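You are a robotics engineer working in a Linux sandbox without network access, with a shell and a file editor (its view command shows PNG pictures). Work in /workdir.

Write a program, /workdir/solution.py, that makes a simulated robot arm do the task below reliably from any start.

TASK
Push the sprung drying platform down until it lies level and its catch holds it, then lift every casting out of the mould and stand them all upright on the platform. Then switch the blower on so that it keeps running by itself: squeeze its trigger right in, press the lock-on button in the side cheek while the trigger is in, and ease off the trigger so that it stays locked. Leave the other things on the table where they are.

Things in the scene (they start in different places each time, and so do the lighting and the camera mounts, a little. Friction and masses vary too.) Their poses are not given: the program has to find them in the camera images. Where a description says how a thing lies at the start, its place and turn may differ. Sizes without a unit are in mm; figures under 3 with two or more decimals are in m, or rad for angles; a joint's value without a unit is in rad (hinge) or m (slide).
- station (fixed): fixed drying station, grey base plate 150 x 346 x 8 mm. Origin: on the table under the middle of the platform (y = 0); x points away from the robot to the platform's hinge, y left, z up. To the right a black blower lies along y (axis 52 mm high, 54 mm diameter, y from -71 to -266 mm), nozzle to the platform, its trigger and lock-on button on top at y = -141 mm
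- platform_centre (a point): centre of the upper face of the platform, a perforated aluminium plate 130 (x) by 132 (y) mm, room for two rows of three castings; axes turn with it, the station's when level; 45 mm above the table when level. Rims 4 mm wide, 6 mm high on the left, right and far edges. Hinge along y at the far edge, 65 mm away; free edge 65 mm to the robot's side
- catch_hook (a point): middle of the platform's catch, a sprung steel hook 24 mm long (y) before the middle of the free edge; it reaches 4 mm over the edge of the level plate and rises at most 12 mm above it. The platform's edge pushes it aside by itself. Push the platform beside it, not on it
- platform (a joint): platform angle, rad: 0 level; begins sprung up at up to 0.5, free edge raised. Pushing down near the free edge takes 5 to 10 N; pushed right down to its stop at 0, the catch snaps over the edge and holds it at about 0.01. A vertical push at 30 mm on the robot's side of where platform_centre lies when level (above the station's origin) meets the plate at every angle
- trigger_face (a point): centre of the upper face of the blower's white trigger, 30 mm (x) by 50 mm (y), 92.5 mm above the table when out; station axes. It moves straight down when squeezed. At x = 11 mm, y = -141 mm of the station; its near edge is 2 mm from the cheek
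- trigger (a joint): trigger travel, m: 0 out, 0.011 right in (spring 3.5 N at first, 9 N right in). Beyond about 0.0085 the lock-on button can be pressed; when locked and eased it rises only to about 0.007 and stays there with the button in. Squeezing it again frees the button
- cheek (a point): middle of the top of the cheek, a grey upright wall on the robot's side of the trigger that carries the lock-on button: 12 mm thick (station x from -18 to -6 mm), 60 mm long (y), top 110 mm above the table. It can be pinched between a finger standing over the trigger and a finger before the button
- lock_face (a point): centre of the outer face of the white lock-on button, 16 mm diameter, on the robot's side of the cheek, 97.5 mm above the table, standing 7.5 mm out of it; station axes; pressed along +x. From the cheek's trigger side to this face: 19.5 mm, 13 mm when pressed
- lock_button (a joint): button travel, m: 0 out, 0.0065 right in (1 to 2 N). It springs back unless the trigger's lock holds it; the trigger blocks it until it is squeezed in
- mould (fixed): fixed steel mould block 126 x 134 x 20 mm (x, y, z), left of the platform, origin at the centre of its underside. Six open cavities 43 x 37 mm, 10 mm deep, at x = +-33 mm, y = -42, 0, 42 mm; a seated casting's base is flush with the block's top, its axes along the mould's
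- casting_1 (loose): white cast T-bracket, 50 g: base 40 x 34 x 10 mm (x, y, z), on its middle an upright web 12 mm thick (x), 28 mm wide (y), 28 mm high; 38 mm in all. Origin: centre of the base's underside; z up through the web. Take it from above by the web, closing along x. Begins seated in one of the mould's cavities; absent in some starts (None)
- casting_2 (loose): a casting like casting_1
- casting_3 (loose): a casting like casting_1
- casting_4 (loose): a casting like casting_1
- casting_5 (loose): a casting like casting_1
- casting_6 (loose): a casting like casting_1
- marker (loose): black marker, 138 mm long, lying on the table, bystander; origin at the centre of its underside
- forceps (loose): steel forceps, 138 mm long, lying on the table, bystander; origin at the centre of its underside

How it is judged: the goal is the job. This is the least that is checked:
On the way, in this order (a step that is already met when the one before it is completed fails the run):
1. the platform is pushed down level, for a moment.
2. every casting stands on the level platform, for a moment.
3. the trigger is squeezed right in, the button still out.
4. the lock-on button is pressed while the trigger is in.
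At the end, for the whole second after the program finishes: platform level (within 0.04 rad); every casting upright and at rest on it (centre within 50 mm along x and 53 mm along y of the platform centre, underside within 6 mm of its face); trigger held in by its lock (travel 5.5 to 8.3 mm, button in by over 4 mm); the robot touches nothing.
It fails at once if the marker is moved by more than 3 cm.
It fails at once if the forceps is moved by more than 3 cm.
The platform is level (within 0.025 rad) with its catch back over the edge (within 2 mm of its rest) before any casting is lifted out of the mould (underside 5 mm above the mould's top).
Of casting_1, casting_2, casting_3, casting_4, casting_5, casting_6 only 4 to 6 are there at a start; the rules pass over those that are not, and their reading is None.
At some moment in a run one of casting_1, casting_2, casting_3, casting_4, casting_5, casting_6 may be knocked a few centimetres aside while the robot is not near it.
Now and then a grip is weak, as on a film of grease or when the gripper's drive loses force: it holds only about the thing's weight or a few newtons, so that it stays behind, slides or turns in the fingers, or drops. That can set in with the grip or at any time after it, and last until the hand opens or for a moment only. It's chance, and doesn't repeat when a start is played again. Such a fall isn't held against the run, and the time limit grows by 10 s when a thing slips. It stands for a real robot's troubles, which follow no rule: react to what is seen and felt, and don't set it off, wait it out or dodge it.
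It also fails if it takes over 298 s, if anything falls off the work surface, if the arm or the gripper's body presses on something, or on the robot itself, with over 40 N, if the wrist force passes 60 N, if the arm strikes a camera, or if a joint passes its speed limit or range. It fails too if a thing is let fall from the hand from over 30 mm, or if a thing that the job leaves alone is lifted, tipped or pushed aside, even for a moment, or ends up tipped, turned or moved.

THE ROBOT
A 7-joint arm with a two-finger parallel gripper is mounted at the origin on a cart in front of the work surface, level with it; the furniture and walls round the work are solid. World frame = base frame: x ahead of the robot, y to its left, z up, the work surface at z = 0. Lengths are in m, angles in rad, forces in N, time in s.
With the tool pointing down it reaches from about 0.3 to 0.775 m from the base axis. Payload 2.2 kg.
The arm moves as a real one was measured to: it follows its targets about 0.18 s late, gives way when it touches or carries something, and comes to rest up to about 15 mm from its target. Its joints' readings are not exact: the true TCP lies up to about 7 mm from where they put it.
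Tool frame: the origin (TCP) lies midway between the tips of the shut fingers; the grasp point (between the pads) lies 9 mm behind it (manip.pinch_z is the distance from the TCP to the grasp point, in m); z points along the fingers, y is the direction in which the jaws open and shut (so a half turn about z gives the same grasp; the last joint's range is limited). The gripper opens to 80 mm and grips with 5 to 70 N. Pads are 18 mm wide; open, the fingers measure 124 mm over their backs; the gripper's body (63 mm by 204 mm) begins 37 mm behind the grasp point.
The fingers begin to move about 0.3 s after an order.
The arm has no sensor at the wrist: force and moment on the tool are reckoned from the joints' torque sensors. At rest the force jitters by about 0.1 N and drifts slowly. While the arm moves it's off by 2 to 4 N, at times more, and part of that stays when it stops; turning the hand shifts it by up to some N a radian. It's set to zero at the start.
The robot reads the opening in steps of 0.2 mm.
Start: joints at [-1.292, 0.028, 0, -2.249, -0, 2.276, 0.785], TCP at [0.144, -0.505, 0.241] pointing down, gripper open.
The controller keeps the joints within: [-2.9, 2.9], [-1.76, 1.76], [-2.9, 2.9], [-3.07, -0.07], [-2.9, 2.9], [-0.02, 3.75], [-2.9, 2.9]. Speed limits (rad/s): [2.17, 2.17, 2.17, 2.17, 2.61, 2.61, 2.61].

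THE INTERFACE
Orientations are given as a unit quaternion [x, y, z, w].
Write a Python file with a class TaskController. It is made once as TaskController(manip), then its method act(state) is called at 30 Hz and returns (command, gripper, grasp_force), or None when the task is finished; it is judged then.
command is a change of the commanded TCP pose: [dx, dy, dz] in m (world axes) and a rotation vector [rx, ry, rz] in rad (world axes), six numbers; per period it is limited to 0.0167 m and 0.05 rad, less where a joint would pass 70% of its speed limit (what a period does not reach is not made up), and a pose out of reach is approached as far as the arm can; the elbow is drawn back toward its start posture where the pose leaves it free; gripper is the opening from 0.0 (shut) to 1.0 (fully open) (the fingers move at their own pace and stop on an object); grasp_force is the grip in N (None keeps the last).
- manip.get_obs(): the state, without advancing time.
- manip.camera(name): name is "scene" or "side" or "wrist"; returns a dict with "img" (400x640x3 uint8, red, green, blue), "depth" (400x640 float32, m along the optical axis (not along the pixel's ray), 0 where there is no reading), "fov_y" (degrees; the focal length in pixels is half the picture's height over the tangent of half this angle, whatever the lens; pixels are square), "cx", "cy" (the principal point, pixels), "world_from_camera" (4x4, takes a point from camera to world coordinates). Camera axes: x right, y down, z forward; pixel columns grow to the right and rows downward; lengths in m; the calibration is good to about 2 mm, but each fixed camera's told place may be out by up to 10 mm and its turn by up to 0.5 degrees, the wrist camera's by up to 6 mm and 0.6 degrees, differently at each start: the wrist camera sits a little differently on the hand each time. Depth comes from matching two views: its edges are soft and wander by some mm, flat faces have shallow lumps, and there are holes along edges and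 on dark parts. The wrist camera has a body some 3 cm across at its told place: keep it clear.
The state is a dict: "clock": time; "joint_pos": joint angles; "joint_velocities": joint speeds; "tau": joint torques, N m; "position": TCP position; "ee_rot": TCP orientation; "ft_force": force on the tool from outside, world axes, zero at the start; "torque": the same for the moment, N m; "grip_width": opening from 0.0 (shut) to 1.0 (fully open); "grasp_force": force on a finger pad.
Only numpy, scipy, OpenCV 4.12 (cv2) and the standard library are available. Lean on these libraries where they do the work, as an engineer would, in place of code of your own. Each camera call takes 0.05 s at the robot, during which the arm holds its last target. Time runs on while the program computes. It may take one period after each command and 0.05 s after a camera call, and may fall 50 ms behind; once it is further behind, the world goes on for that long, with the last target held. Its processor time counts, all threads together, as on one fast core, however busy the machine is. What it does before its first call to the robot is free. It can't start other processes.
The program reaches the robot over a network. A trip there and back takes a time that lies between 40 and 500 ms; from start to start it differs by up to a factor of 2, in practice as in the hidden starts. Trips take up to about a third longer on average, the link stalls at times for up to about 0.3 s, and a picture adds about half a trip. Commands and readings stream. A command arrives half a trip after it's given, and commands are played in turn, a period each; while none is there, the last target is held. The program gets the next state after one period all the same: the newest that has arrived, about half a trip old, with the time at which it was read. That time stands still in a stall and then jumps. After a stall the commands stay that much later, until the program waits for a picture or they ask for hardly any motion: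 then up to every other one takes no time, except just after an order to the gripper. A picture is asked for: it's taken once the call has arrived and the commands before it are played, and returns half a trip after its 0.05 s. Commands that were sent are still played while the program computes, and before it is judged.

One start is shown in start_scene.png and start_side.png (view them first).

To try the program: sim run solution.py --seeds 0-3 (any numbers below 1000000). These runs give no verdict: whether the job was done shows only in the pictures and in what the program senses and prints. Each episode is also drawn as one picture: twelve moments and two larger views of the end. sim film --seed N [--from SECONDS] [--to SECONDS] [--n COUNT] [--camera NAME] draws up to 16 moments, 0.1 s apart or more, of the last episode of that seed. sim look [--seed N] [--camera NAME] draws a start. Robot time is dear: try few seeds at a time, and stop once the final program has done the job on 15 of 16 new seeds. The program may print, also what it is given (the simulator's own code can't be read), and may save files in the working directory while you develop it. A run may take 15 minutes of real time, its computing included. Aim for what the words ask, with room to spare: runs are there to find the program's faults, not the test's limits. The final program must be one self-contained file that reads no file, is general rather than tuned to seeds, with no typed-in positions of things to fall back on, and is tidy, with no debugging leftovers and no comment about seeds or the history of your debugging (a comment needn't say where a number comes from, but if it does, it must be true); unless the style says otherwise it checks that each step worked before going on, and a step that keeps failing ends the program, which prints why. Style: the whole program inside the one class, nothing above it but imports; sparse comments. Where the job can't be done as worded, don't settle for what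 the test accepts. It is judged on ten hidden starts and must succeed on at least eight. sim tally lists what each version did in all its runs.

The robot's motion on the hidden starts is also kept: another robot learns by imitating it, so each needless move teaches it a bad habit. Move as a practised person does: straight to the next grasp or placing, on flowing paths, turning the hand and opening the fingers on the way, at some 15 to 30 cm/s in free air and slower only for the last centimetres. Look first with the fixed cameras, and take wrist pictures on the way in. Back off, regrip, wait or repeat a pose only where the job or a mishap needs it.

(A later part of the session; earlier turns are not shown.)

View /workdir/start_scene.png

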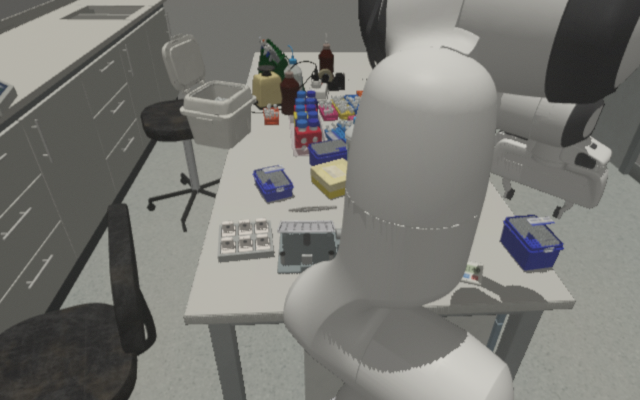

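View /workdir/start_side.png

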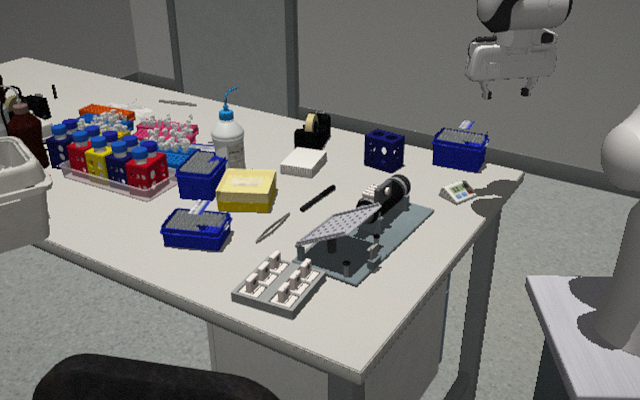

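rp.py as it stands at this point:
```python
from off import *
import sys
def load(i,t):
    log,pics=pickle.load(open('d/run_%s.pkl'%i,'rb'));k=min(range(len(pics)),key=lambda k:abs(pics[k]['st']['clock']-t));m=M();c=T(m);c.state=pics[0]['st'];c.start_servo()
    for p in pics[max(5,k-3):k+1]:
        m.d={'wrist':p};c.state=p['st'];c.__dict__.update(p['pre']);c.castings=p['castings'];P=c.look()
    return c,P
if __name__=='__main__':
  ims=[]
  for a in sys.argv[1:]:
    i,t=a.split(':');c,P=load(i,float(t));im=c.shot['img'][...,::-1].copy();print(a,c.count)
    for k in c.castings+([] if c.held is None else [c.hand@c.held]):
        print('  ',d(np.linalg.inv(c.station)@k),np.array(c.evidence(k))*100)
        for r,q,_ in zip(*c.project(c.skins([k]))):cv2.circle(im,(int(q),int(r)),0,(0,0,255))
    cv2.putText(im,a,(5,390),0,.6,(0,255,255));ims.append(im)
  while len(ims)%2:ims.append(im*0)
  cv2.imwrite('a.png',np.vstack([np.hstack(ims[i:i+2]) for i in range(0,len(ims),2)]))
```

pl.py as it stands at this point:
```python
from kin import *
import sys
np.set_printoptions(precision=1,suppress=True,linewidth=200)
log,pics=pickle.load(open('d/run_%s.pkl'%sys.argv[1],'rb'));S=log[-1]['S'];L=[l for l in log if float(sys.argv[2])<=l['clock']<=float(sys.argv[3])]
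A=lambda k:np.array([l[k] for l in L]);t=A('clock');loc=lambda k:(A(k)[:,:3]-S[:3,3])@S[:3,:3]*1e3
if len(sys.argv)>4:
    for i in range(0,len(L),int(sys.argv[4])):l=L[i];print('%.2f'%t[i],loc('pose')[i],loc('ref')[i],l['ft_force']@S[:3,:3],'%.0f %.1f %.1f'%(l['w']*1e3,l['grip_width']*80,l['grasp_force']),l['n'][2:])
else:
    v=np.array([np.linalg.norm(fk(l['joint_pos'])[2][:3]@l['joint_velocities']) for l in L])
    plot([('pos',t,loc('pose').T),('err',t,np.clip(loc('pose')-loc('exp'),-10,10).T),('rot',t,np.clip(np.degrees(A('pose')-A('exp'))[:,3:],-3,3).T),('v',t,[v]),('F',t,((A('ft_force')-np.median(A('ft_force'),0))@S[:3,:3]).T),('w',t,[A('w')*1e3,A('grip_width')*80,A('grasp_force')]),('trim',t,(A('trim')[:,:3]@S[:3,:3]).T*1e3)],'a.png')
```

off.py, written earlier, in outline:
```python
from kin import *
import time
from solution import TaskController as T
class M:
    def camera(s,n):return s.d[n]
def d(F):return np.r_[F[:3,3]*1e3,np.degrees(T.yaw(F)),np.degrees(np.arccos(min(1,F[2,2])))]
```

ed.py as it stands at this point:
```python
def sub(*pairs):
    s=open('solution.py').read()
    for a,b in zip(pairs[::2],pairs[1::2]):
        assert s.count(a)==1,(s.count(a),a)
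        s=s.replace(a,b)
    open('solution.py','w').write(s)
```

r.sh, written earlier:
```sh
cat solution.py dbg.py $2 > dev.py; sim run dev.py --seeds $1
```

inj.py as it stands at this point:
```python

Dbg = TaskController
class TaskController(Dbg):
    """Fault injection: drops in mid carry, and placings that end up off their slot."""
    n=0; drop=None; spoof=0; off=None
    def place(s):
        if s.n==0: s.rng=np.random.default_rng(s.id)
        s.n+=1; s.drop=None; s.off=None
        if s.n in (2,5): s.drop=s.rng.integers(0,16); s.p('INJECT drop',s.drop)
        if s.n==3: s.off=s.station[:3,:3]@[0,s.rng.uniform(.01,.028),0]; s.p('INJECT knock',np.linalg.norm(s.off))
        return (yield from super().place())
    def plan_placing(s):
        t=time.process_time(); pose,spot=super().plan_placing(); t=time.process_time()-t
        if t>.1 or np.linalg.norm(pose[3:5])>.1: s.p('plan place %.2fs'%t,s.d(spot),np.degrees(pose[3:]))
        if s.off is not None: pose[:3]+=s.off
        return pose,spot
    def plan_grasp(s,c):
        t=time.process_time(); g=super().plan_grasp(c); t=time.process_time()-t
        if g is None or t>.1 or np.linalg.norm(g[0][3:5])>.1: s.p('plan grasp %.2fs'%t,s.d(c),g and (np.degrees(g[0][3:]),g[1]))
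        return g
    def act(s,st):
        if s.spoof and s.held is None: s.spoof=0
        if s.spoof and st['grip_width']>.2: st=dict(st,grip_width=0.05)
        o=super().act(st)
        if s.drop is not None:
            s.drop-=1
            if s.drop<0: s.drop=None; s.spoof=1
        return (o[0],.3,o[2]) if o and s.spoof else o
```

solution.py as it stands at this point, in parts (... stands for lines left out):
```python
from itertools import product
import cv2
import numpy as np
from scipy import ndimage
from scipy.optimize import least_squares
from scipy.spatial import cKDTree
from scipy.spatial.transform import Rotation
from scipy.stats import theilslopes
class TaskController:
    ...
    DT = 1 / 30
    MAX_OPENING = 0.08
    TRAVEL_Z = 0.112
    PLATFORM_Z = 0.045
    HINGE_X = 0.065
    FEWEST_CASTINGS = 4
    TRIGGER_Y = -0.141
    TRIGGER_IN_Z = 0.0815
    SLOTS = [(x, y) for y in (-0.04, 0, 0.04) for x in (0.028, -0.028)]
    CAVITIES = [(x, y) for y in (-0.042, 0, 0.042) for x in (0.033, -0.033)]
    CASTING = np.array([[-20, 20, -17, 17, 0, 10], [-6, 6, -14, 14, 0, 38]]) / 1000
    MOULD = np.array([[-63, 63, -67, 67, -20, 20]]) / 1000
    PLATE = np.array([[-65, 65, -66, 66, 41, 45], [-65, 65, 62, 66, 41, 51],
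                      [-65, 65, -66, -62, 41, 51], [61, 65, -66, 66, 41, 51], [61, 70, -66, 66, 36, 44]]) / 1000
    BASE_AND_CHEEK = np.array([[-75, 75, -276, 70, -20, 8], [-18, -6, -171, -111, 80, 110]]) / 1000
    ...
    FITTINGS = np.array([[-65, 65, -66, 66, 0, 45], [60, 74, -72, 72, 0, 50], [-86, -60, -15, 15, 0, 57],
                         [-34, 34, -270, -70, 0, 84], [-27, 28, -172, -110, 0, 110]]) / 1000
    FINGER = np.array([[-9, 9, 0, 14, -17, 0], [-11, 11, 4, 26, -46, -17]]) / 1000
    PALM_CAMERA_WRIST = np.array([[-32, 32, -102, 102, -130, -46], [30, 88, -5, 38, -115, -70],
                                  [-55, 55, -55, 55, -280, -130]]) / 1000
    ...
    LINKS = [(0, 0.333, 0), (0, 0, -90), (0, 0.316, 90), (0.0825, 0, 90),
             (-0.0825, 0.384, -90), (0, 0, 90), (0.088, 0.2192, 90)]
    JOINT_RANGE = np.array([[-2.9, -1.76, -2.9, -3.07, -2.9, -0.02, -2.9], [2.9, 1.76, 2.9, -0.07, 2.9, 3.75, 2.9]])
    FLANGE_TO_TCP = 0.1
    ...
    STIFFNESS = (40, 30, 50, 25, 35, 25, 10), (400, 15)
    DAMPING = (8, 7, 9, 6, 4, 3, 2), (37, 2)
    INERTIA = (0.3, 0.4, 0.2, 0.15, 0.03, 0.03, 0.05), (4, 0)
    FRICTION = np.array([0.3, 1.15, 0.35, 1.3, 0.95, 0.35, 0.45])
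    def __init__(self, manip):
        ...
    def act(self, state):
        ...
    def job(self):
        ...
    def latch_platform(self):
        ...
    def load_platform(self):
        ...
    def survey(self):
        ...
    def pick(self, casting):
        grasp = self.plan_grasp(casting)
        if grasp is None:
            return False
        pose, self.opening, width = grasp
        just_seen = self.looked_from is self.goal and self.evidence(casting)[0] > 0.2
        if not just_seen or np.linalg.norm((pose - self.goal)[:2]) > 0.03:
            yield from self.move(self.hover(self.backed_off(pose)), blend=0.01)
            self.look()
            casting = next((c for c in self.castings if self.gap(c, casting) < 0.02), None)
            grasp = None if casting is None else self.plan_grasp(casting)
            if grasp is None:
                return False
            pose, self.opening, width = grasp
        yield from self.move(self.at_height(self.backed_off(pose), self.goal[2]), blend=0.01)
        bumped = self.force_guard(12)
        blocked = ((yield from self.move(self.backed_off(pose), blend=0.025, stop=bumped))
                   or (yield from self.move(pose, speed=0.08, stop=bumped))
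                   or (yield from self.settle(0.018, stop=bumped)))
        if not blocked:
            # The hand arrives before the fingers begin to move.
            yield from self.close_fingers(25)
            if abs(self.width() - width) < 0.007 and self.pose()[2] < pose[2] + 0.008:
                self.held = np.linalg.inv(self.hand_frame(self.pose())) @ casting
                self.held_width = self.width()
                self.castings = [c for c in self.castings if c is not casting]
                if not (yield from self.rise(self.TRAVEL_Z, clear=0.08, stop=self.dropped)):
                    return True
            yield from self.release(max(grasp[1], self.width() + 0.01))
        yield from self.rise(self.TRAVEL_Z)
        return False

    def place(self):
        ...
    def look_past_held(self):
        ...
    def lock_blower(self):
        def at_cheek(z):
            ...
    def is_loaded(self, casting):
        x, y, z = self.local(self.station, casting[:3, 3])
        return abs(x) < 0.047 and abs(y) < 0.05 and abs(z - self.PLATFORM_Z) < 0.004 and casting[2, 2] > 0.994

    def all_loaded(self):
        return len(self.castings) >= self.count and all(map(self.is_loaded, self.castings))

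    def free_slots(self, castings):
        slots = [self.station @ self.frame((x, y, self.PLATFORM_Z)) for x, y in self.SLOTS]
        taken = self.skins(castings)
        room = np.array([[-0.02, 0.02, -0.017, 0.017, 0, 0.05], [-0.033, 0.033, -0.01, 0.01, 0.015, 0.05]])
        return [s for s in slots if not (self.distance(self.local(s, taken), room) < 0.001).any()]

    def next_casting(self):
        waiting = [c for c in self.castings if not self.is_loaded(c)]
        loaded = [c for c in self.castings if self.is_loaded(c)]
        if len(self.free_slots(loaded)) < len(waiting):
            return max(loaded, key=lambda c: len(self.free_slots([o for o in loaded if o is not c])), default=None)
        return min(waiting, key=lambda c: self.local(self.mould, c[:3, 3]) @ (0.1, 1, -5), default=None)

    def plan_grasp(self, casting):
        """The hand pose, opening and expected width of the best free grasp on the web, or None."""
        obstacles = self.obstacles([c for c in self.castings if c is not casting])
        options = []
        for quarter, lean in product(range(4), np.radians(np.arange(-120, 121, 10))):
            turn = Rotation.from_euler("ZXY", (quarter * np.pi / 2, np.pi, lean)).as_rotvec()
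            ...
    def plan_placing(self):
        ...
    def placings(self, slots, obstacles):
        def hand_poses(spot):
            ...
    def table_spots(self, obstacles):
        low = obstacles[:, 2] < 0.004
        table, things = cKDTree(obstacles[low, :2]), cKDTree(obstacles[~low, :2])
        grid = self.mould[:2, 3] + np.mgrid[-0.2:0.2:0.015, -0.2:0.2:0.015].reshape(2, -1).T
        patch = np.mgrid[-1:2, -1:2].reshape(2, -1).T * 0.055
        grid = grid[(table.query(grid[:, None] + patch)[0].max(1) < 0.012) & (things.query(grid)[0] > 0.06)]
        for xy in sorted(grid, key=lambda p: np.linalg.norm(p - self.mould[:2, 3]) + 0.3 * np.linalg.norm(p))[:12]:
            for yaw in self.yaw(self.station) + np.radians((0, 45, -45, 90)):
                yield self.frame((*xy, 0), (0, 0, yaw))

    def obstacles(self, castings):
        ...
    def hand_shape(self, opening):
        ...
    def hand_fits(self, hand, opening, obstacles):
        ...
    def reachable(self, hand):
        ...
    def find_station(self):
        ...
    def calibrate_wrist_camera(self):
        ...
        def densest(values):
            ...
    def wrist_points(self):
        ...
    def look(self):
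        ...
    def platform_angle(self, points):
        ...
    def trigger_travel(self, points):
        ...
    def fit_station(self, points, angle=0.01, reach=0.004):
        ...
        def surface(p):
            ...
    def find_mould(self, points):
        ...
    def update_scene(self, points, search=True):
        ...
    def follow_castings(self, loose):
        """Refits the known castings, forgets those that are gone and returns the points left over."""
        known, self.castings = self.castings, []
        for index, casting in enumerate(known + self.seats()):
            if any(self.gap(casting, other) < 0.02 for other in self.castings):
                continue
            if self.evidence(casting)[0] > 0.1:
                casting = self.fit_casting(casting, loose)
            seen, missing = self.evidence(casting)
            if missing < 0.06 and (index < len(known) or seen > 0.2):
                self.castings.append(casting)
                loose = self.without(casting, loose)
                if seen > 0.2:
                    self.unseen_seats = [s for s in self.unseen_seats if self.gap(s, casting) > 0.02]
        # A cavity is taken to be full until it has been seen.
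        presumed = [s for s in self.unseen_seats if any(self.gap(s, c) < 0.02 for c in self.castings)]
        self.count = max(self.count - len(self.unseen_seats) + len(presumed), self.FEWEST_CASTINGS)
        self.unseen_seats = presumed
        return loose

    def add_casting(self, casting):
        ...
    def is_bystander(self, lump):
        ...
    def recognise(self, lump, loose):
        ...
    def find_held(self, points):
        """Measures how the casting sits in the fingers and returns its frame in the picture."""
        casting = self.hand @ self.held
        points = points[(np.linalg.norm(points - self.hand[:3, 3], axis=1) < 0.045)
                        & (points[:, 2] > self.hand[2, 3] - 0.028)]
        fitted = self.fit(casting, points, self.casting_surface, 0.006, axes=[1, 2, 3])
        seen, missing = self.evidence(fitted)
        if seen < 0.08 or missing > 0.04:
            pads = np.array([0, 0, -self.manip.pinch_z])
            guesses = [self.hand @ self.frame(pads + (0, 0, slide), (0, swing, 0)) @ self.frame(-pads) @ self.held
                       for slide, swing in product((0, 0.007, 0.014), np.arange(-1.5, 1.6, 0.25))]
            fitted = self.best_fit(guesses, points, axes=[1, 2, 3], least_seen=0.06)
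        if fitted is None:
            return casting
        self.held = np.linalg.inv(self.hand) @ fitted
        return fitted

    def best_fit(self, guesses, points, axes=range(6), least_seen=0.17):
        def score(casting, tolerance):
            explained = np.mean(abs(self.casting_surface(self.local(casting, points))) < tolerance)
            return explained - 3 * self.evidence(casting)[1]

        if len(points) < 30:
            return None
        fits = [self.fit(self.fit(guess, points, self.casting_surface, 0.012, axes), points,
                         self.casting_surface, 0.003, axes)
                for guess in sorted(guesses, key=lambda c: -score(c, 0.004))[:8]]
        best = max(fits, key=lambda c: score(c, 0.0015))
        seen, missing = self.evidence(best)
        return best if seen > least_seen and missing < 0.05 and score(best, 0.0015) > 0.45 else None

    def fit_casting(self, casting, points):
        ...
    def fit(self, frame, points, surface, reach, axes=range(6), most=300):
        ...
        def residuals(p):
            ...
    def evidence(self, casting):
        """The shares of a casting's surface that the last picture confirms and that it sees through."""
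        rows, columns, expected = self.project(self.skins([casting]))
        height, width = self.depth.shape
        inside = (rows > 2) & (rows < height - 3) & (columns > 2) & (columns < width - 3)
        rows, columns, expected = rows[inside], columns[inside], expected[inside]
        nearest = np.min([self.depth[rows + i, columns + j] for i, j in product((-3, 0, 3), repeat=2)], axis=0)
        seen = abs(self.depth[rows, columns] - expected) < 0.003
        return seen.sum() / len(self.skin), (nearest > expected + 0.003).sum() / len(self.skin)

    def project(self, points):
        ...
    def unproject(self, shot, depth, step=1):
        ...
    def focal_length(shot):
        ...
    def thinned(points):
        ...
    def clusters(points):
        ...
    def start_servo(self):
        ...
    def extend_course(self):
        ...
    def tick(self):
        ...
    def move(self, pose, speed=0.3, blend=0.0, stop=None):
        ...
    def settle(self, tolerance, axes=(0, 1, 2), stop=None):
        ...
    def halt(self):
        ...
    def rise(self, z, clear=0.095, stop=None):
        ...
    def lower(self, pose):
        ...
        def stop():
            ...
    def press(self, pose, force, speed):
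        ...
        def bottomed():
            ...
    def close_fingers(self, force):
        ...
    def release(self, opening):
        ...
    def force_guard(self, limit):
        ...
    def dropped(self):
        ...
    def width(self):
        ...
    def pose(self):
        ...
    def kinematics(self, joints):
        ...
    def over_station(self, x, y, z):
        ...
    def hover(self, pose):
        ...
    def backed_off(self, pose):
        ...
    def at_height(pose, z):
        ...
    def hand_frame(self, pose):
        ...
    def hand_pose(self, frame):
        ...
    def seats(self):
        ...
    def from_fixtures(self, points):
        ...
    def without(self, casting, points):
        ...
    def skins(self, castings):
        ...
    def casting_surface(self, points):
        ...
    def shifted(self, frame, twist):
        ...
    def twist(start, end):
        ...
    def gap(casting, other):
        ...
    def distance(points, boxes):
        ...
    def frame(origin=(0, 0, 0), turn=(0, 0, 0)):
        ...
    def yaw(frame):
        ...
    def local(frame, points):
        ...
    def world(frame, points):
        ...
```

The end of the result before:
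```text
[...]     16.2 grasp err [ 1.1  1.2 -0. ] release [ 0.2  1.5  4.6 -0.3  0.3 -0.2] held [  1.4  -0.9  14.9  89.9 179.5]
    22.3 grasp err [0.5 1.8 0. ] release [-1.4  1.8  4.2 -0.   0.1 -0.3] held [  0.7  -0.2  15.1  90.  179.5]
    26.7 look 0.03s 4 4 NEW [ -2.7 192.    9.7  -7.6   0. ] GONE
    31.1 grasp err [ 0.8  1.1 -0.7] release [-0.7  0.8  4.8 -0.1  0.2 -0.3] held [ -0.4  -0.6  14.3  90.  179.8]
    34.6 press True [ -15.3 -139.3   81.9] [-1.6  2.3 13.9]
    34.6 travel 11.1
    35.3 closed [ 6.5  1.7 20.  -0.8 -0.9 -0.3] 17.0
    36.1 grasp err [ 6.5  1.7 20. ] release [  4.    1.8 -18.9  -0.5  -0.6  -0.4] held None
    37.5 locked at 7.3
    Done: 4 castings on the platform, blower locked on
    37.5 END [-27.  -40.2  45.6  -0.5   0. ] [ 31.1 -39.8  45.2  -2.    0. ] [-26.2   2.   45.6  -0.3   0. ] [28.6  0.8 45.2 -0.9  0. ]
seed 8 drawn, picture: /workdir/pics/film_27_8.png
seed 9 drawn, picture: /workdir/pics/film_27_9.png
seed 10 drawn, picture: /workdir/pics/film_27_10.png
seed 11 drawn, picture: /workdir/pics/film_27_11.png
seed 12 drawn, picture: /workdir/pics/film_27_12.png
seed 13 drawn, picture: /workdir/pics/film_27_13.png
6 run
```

```bash
cd /workdir; export OMP_NUM_THREADS=1; python3 rp.py 497399:47.8 508746:36.7 518102:27.1 504997:34.7; python3 pl.py 497399 46.2 50 4
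```

View /workdir/a.png

```text
497399:47.8 5
   [-26.1 -40.2  45.7   1.7   0. ] [0. 0.]
   [ 28.  -39.4  45.3  -0.9   0. ] [0. 0.]
   [-28.6   0.8  45.    0.2   0. ] [1.4 0.2]
   [31.1  0.8 45.3  0.7  0. ] [4.4 0. ]
   [64.5 84.4 99.6 -0.5  1.8] [21.5  2.6]
508746:36.7 5
   [-24.2 -41.2  45.8   0.7   0. ] [40.8  0.4]
   [ 30.4 -40.2  45.2  -1.    0. ] [31.   1.4]
   [-24.4  -0.3  45.7  -1.1   0. ] [41.7  0.9]
   [30.5 -0.4 45.2 -0.1  0. ] [28.9  3.2]
518102:27.1 5
   [  8.8 191.7   9.7  -2.3   0. ] [0. 0.]
   [ 29.4 -39.7  45.2  -1.4   0. ] [34.   0.7]
   [30.4  1.4 45.2 -4.9  0. ] [30.5  0.7]
   [-46.6   6.   45.7  -0.9   0.5] [37.7  0.5]
   [ -4.9 -48.5 145.7  -0.4   1.3] [22.4  2.5]
504997:34.7 5
   [-24.  -40.7  45.7   0.6   0. ] [39.8  0.4]
   [ 38.6 -31.6  45.2 175.4   0. ] [27.7  5.6]
   [-25.7   0.3  45.6   0.9   0. ] [41.7  0.2]
   [30.6 38.5 45.3  2.4  0. ] [28.   1.6]
   [32.5  2.2 45.3 -1.1  0.8] [33.1  3.7]
46.22 [107.6 130.7  97.6] [107.7 134.1  33. ] [2.1 2.  2.5] 32 32.0 0.0 ['pick', 'move']
46.35 [108.8 132.2  78. ] [107.7 135.9  22.9] [1.2 2.4 3.1] 32 32.0 0.0 ['pick', 'move']
46.48 [108.9 134.   55.5] [107.8 136.9  17.3] [1.5 2.8 1.6] 32 32.0 0.0 ['pick', 'move']
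46.62 [108.4 135.7  37.6] [107.8 136.9  17.2] [1.3 3.1 2.5] 32 32.0 0.0 ['pick', 'settle']
46.75 [108.5 136.7  25.6] [107.8 136.9  17.2] [-0.6  3.1  1.7] 0 32.0 0.0 ['pick', 'close_fingers', 'close_fingers']
46.88 [108.7 137.2  19.8] [107.8 136.9  17.2] [0.2 2.5 2.5] 0 32.0 0.0 ['pick', 'close_fingers', 'close_fingers']
47.02 [108.7 137.3  18. ] [107.8 136.9  17.2] [0.6 1.8 2.5] 0 32.0 0.0 ['pick', 'close_fingers', 'close_fingers']
47.15 [108.7 137.4  17.7] [107.8 136.9  17.2] [0.4 1.9 3.3] 0 28.6 0.0 ['pick', 'close_fingers', 'close_fingers']
47.28 [108.7 137.5  17.7] [107.8 136.9  17.2] [0.3 1.6 3.3] 0 16.5 0.0 ['pick', 'close_fingers', 'close_fingers']
47.39 [109.  137.8  17.9] [107.8 136.9  20.5] [-0.2 -0.2  5.3] 0 11.9 24.7 ['pick', 'rise', 'move']
47.55 [109.1 137.9  17.9] [107.8 136.9  44.5] [-0.1  0.4  4.4] 0 11.9 24.8 ['pick', 'rise', 'move']
47.68 [109.2 137.9  18.2] [107.8 136.9  79.5] [0.1 1.3 2.1] 0 11.9 24.8 ['pick', 'rise', 'move']
47.82 [109.1 138.1  25.3] [103.2 131.3 106.6] [ 0.   2.1 -0.9] 0 11.9 24.8 ['place', 'move']
47.95 [108.7 138.7  47.5] [ 85.2 109.1 113.6] [ 0.5  3.6 -1.5] 0 11.9 24.8 ['place', 'move']
48.08 [106.5 137.7  78. ] [ 60.5  78.8 115.3] [1.6 2.9 0.5] 0 11.9 24.8 ['place', 'move']
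48.22 [ 97.8 127.6 102.1] [ 39.5  52.9 116.7] [0.5 3.5 2.4] 0 11.9 24.8 ['place', 'move']
48.55 [ 52.6  67.1 119. ] [ 30.6  43.  114.2] [1.3 1.  0.3] 0 11.9 24.8 ['place', 'lower', 'move']
48.68 [ 39.9  53.6 119.8] [30.5 43.2 93.7] [0.8 3.7 2. ] 0 11.9 24.8 ['place', 'lower', 'move']
48.82 [ 33.1  47.5 115.4] [30.5 43.2 75.9] [-1.5  1.8  3.4] 0 11.9 24.8 ['place', 'lower', 'settle']
48.95 [ 30.2  45.  102.7] [30.5 43.2 72.3] [-0.9  2.9  1.2] 0 11.9 24.8 ['place', 'lower', 'move']
49.08 [29.7 44.4 86.1] [30.5 43.2 64.8] [-1.7  3.9  1.9] 0 11.9 24.8 ['place', 'lower', 'move']
49.22 [28.5 43.7 73.8] [30.5 43.2 60.8] [1.  2.3 1.7] 0 11.9 24.8 ['place', 'lower', 'move']
49.35 [27.9 43.5 65.9] [30.5 43.2 60.8] [-0.6  1.8 -0.3] 0 11.9 24.8 ['place', 'lower', 'settle']
49.48 [29.6 44.3 62.7] [30.5 43.2 60.8] [-2.5  3.3  4.4] 32 11.9 24.9 ['place', 'release', 'release']
49.62 [30.8 44.6 62.7] [30.5 43.2 60.8] [-2.1  2.9  3.9] 32 11.9 24.9 ['place', 'release', 'release']
49.75 [30.9 44.8 62.7] [30.5 43.2 60.8] [-2.   1.9  2.2] 32 11.9 6.2 ['place', 'release', 'release']
49.88 [30.8 44.7 61.9] [30.5 43.2 73.1] [-1.5  1.5  1.9] 32 21.8 0.0 ['place', 'rise', 'move']
```

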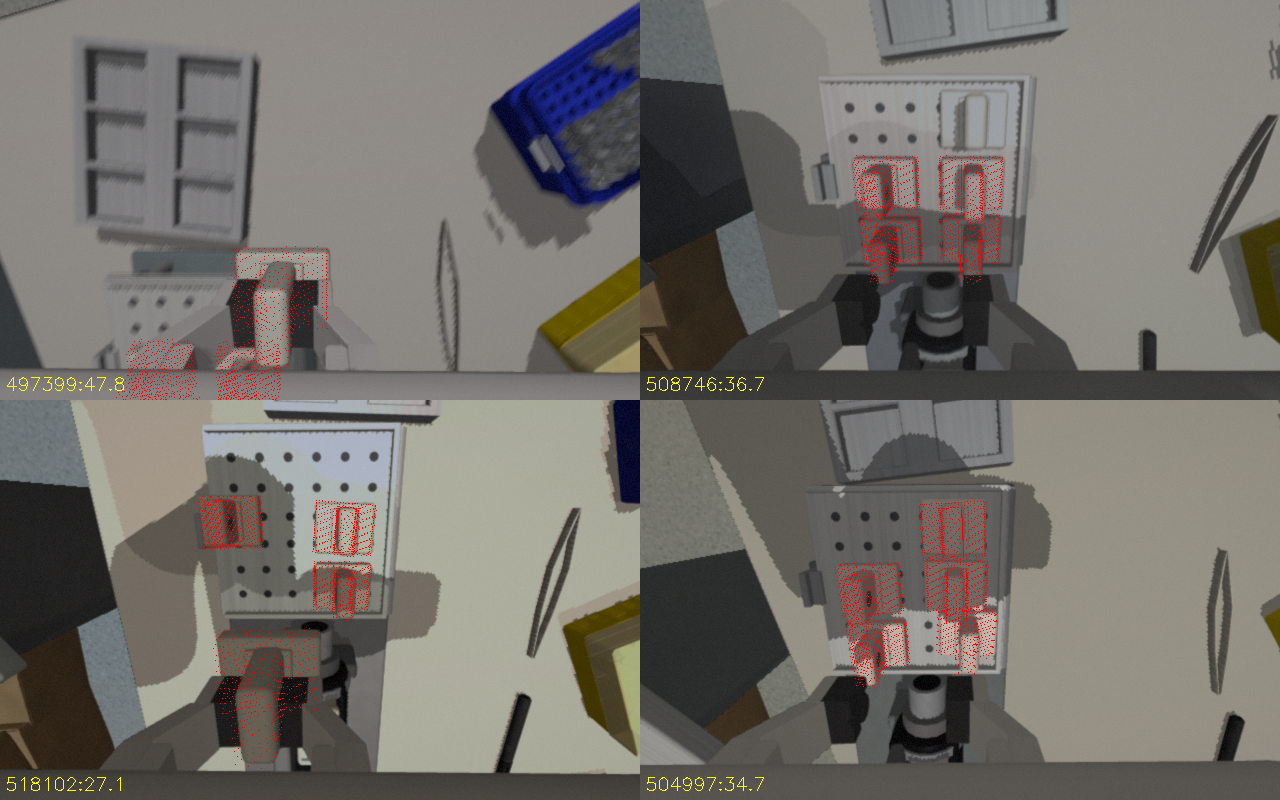

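```bash
cd /workdir; export OMP_NUM_THREADS=1; cat > ev.py <<'E'
from off import *
from itertools import product
def miss(c,k,w,tol):
    r,q,e=c.project(c.skins([k]));i=(r>=w)&(r<400-w)&(q>=w)&(q<640-w);r,q,e=r[i],q[i],e[i]
    n=np.min([c.depth[r+a,q+b] for a,b in product((-w,0,w),repeat=2)],axis=0);return (n>e+tol).sum()/len(c.skin)*100
for i in (518102,508746,504997,497399,512220,517798):
    log,pics=pickle.load(open('d/run_%s.pkl'%i,'rb'));m=M();c=T(m);c.state=pics[0]['st'];c.start_servo()
    for p in pics[5:]:
        m.d={'wrist':p};c.state=p['st'];c.__dict__.update(p['pre'])
        try:P=c.wrist_points()
        except RuntimeError:print('no table',i,p['st']['clock']);continue
        if c.held is not None:P=c.without(c.find_held(P),P)
        c.fit_station(P);L=P[(P[:,2]>.004)&(c.from_fixtures(P)>.0035)]
        for k in p['castings']:
            k0=k
            if c.evidence(k)[0]>.1:k=c.fit_casting(k,L)
            v=np.array([miss(c,k,*a) for a in((3,.003),(4,.005),(5,.005),(6,.005))])
            if v[0]>3.5:print(i,'%.1f'%p['st']['clock'],d(np.linalg.inv(c.station)@k),v,'%.0f'%(c.evidence(k)[0]*100),'%.1f'%miss(c,k0,5,.005))
E
python3 ev.py
```

```text
518102 26.0 [-27.9 -40.3  45.    0.1   0. ] [7.9 5.8 3.5 3.2] 0 3.5
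518102 35.5 [ 29.6 -39.9  45.2  -0.9   0. ] [4.6 0.5 0.  0. ] 6 0.0
518102 35.5 [29.3 41.8 45.2  0.7  0. ] [4.6 0.7 0.  0. ] 29 2.5
508746 27.6 [-27.9   0.5  45.    0.    0. ] [3.5 1.8 0.7 0. ] 8 0.7
508746 36.7 [30.5 39.4 45.2  0.2  0. ] [6.3 1.9 0.4 0. ] 28 1.1
508746 42.8 [23.9 41.1 41.9  0.3 12.1] [46.1 40.3 39.9 38.9] 23 55.0
504997 26.3 [ 34.7 -37.6  46.1   3.6   6.5] [22.2 17.5 16.1 14.4] 16 11.7
504997 34.7 [33.1  1.7 45.3 -2.9  0. ] [6.1 1.6 0.  0. ] 31 0.0
504997 34.7 [ 38.6 -31.6  45.2 175.4   0. ] [5.6 2.1 0.2 0. ] 28 0.0
504997 40.0 [ 39.2 -29.3  45.2 177.1   0. ] [4.6 0.5 0.  0. ] 29 0.2
497399 29.9 [-28.    0.6  45.   -0.1   0. ] [7.4 4.9 4.4 3.9] 7 4.4
512220 35.4 [29.3  1.  45.3 -2.3  0. ] [4.7 0.7 0.  0. ] 30 2.3
512220 35.4 [28.5 38.9 45.4 -1.5  0. ] [6.1 1.9 0.5 0. ] 28 0.0
512220 41.6 [32.6  2.3 45.4  0.4  0. ] [3.9 0.2 0.  0. ] 28 0.0
517798 32.3 [ 27.8 -39.2  45.2  -1.2   0. ] [5.4 0.4 0.  0. ] 31 0.2
```

```bash
cd /workdir; export OMP_NUM_THREADS=1; python3 - <<'E'
from ed import sub
s=open('solution.py').read()
a=s.index("    def free_slots");b=s.index("    def next_casting")
s=s[:a]+'''    def free_slots(self, castings):
        """The slots with room for a casting and the fingers, each nudged away from close neighbours."""
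        taken = self.local(self.station, self.skins(castings))
        slots = []
        for x, y in self.SLOTS:
            spots = [(x + np.sign(x) * out, y + aside, self.PLATFORM_Z)
                     for out, aside in product((0, 0.005, 0.009), (0, 0.002, -0.002))]
            near = taken[(abs(taken[:, :2] - (x, y)) < (0.05, 0.025)).all(1)]
            room = [self.distance(near - spot, self.SLOT_ROOM).min(initial=0.003) for spot in spots]
            if max(room) > 0.002:
                slots.append(self.station @ self.frame(spots[np.argmax(room)]))
        return slots

'''+s[b:]
open('solution.py','w').write(s)
sub("    MOULD = ","    SLOT_ROOM = np.array([[-20, 20, -17, 17, 0, 50], [-33, 33, -10, 10, 15, 50]]) / 1000\n    MOULD = ",
"(rows > 2) & (rows < height - 3) & (columns > 2) & (columns < width - 3)","(rows >= 5) & (rows < height - 5) & (columns >= 5) & (columns < width - 5)",
"(-3, 0, 3)","(-5, 0, 5)","expected + 0.003)","expected + 0.005)",
"if missing < 0.06 and","if missing < 0.02 + 0.05 * seen and",
"missing > 0.04","missing > 0.02","missing < 0.05 and","missing < 0.025 and","explained - 3 *","explained - 4 *",
"""                self.held_width = self.width()
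""","""                # The fingers have centred the web between them.
                self.held[1, 3] -= self.world(self.held, np.array([0, 0, 0.024]))[1]
                self.held_width = self.width()
""",
"""        for xy in sorted(grid, key=lambda p: np.linalg.norm(p - self.mould[:2, 3]) + 0.3 * np.linalg.norm(p))[:12]:
""","""        cost = np.linalg.norm(grid - self.mould[:2, 3], axis=1) + 0.3 * np.linalg.norm(grid, axis=1)
        cost -= np.minimum(cKDTree(self.bystanders[:, :2]).query(grid)[0], 0.15)
        for xy in grid[np.argsort(cost)[:12]]:
""")
E
cat > inj2.py <<'E'

Dbg = TaskController
class TaskController(Dbg):
    """Fault injection: a casting ends up in a free slot and the camera misses it, so only touch can tell."""
    n=0; off=None; blind=True
    def place(s):
        s.n+=1; s.off=None
        if s.n==(4 if s.count==6 else 2): s.off=s.station[:3,:3]@[0,[.013,.026,.04][s.id%3],0]; s.p('INJECT knock',np.linalg.norm(s.off))
        return (yield from super().place())
    def plan_placing(s):
        pose,spot=super().plan_placing()
        if s.off is not None: pose[:3]+=s.off
        return pose,spot
    def look_past_held(s):
        s.p('BLOCKED',s.local(s.station,s.pose()[:3])*1e3); s.blind=False; yield from super().look_past_held()
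    def update_scene(s,P,search=True):
        if s.blind and s.n and s.next_casting() is not None or s.blind and s.held is not None: return
        super().update_scene(P,search)
E
sh r.sh 1-4 inj2.py | cut -c1-260
```

```text
seed 1: ran (60.53 s, 0.47 s of it while the program computed)
  peaks (forces smoothed over 0.04 s; joint_speed as a share of its limit): {'wrist_N': 25.45, 'joint_speed': 0.33}
  printed:
    id 508408
    5.2 press True [-30.6  37.5  44.8] [-11.1  17.1  20.3]
    10.1 grasp err [ 1.5  1.3 -0.8] release [ 0.8  1.6  4.2 -0.   0.1 -0.2] held [  0.7  -0.   14.3  89.9 179.9]
    13.9 SURVEY
    23.6 BLOCKED [ -0.2  30.  113.5]
    26.1 grasp err [ 1.   0.6 -0.3] release [ 0.7 -0.4  4.4 -0.1  0.1  0.1] held [  1.6   0.   15.2  90.  179.6]
    27.6 look 0.04s 6 6 NEW [ 15.4 104.5   9.7  -3.6   0. ] GONE
    29.8 INJECT knock 0.025999999999999992
    32.1 grasp err [ 1.4  1.  -0.1] release [ 1.4 -0.2  4.2 -0.   0.2 -0. ] held [  1.1  -0.   15.   89.9 179.7]
    33.2 look 0.09s 6 6 NEW [ 30.6  25.9  45.1 179.8   0.8] GONE [27.9  0.1 45.  -0.   0. ]
    37.1 grasp err [1.3 0.6 0.4] release [-0.4  1.6  4.2 -0.1  0.2 -0.2] held [  1.2   0.   15.3  90.  179.5]
    41.3 grasp err [1.4 0.4 0.1] release [-1.5  0.4  4.8 -0.3  0.3 -0.2] held [ -0.7   0.   15.1 -90.  179.5]
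    47.0 grasp err [ 1.4  1.  -0.4] release [ 1.1  1.5  4.3 -0.1  0.1 -0.2] held [  0.5  -0.   14.8  89.9 179.8]
    52.4 grasp err [1.5 0.6 0.6] release [ 0.7  1.5  4.2 -0.1  0.1 -0.3] held [ -1.   -0.   15.6  89.9 179.9]
    56.0 press True [ -15.3 -140.2   81.9] [-9.2 16.7 13.8]
    57.4 grasp err [ 3.7  0.8 19.2] release [  3.5   0.9 -19.5  -0.2  -0.6  -0.4] held None
    Done: 6 castings on the platform, blower locked on
    58.9 END [-26.8 -38.9  45.6  -0.5   0. ] [ 29.7 -40.7  45.1   0.2   0. ] [-26.2   0.4  45.6  -1.3   0. ] [30.7  0.8 45.1 -0.4  0. ] [-25.2  42.7  45.5  -2.2   0. ] [31.6 41.6 45.1  1.2  0. ]
seed 2: ran (44.5 s, 0.49 s of it while the program computed)
  peaks (forces smoothed over 0.04 s; joint_speed as a share of its limit): {'wrist_N': 24.3, 'joint_speed': 0.4}
  printed:
    id 514594
    5.0 press True [-31.1  38.5  45.4] [-11.6   7.2  17.7]
    10.0 grasp err [ 1.3  1.4 -0.2] release [-0.5  0.5  4.6  0.1  0.1 -0.4] held [  0.2  -0.1  14.4  89.9 179.5]
    13.6 INJECT knock 0.026000000000000002
    15.4 grasp err [1.  1.1 0.6] release [-0.4  1.6  4.4 -0.2  0.2 -0.2] held [ -0.4  -0.1  15.3  90.2 179.7]
    21.0 grasp err [0.2 1.7 0.3] release [-1.5  0.7  4.2 -0.3  0.2 -0.2] held [  0.7   0.   15.1  90.  179.7]
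    26.3 BLOCKED [26.2  6.5 96.1]
    27.3 look 0.11s 4 5 NEW [ 27.8 -13.4  45.4  -1.7   0.2] GONE [ 28.7 -40.   45.   -0.3   0. ]
    29.4 grasp err [0.6 1.2 0.3] release [ 0.4  0.9  4.8 -0.   0.2  0.2] held [ -1.8   0.   13.7  89.9 178.2]
    35.3 grasp err [0.9 0.8 0.4] release [-0.7  1.1  3.9 -0.2  0.2 -0.3] held [ -2.8  -0.   14.8  89.9 179.9]
    39.1 press True [ -14.8 -140.7   82.4] [-8.4  7.8 14.6]
    39.9 closed [ 6.8  0.4 21.5 -0.8 -1.1 -0.4] 17.9
    40.9 grasp err [ 6.8  0.4 21.5] release [  3.6   0.2 -31.9  -0.4  -0.6  -0.1] held None
    Done: 5 castings on the platform, blower locked on
    42.7 END [-26.8 -40.   45.8  -2.    0. ] [-27.5   0.8  45.9  -0.8   0. ] [ 29.6 -13.6  45.4   1.8   0. ] [-27.1  39.9  45.8  -1.    0. ] [28.9 41.2 45.4 -1.2  0. ]
seed 3: ran (50.79 s, 0.39 s of it while the program computed)
  peaks (forces smoothed over 0.04 s; joint_speed as a share of its limit): {'wrist_N': 22.45, 'joint_speed': 0.32}
  printed:
    id 490239
    5.1 press True [-30.9  37.6  45.4] [-11.7   2.1  15.9]
    10.2 grasp err [ 1.4  1.3 -0.6] release [ 0.7  1.3  4.4 -0.1  0.1 -0.2] held [  0.4  -0.   14.3  89.9 179.8]
    13.6 INJECT knock 0.013000000000000001
    14.0 SURVEY
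    23.7 BLOCKED [ -4.5  22.8 113.7]
    26.1 grasp err [ 0.8  0.7 -0.1] release [ 0.6 -0.4  4.2 -0.   0.1  0. ] held [  2.1   0.   15.1  90.  180. ]
    28.0 look 0.03s 5 5 NEW [-10.  102.3   9.7  -4.9   0. ] GONE
    32.2 grasp err [ 1.1  1.2 -0.2] release [ 0.2  1.7  5.  -0.1  0.1 -0.3] held [  0.7  -0.   14.7  89.9 180. ]
    37.2 grasp err [1.  1.3 0.4] release [ 0.5  1.2  4.8 -0.3  0.3 -0.2] held [  0.8  -0.   15.   90.1 179.7]
    42.8 grasp err [1.  0.7 0.5] release [-0.9  2.   4.7 -0.1  0.1 -0.2] held [ -1.7  -0.   15.2  89.9 179.7]
    46.3 press True [ -15.9 -140.2   82.4] [-10.1   1.5  10.6]
    46.9 closed [ 5.8  0.8 19.6 -0.6 -0.9 -0.3] 16.5
    47.7 grasp err [ 5.8  0.8 19.6] release [  3.5   1.  -21.4  -0.3  -0.6  -0.4] held None
    Done: 5 castings on the platform, blower locked on
    49.2 END [-27.4 -39.   45.7  -0.5   0. ] [ 29.8 -40.5  45.3  -0.2   0. ] [-27.3   2.7  45.8  -0.4   0. ] [27.4  0.7 45.4  0.   0. ] [-27.   42.6  45.7   0.6   0. ]
seed 4: ran (61.73 s, 0.48 s of it while the program computed)
  peaks (forces smoothed over 0.04 s; joint_speed as a share of its limit): {'wrist_N': 24.97, 'joint_speed': 0.53}
  printed:
    id 497241
    5.4 press True [-31.3  38.   45.3] [-0.9  5.9 18.2]
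    10.4 grasp err [ 1.5  1.  -0.3] release [-0.1  0.2  4.5  0.1  0.1 -0.3] held [  0.6  -0.1  14.3  90.  179.5]
    15.9 grasp err [0.8 1.1 0.6] release [-0.9  1.7  4.3  0.1  0.1 -0.2] held [ -0.9  -0.   27.1  89.9 179.7]
    21.6 grasp err [1.  0.8 0.6] release [-0.3  1.9  4.5 -0.   0.1 -0.3] held [  0.4  -0.   15.4  90.  179.9]
    24.9 INJECT knock 0.013000000000000001
    26.7 grasp err [0.7 1.1 0.8] release [-1.4  0.1  4.7 -0.4  0.3 -0.3] held [ -1.   -0.   27.5  90.  179.5]
    32.1 grasp err [0.8 1.1 0.4] release [-1.9  1.5  4.8 -0.1  0.2 -0.3] held [ -0.6  -0.   15.1  89.9 180. ]
    37.5 BLOCKED [25.9 47.6 92.4]
    38.8 look 0.12s 5 6 NEW [ 27.2  13.2  45.3 177.2   0.3] GONE [29.9 -0.  45.  -0.3  0. ]
    41.8 grasp err [ 0.4  1.3 -1.1] release [ 0.4  0.6  4.4  0.1  0.1 -0.4] held [ -3.9  -0.1  12.2  90.1 174.4]
    46.9 grasp err [ 1.   0.9 -0.5] release [-2.9 -0.4  4.3  0.1  0.1 -0.2] held [ -2.    0.   14.3 -90.4 179.7]
    52.9 grasp err [ 0.9  1.1 -0.6] release [-0.   1.4  4.1 -0.2  0.2 -0.3] held [  0.6  -0.   14.7  90.  179.9]
    56.3 press True [ -15.6 -140.2   82.3] [ 1.   6.5 14. ]
    58.2 grasp err [ 3.4  0.8 18.9] release [  3.3   0.9 -32.7  -0.3  -0.6  -0.4] held None
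    Done: 6 castings on the platform, blower locked on
    60.0 END [-26.6 -39.5  45.7  -1.1   0. ] [ 28.5 -38.4  45.3  -0.5   0. ] [-26.4   3.2  45.7  -1.7   0. ] [-27.1  42.7  45.8  -1.4   0. ] [29.4  2.3 45.3 -0.3  0. ] [30.5 42.  45.3 -0.7  0. ]
seed 1 drawn, picture: /workdir/pics/film_31_1.png
seed 2 drawn, picture: /workdir/pics/film_31_2.png
seed 3 drawn, picture: /workdir/pics/film_31_3.png
seed 4 drawn, picture: /workdir/pics/film_31_4.png
4 run
```

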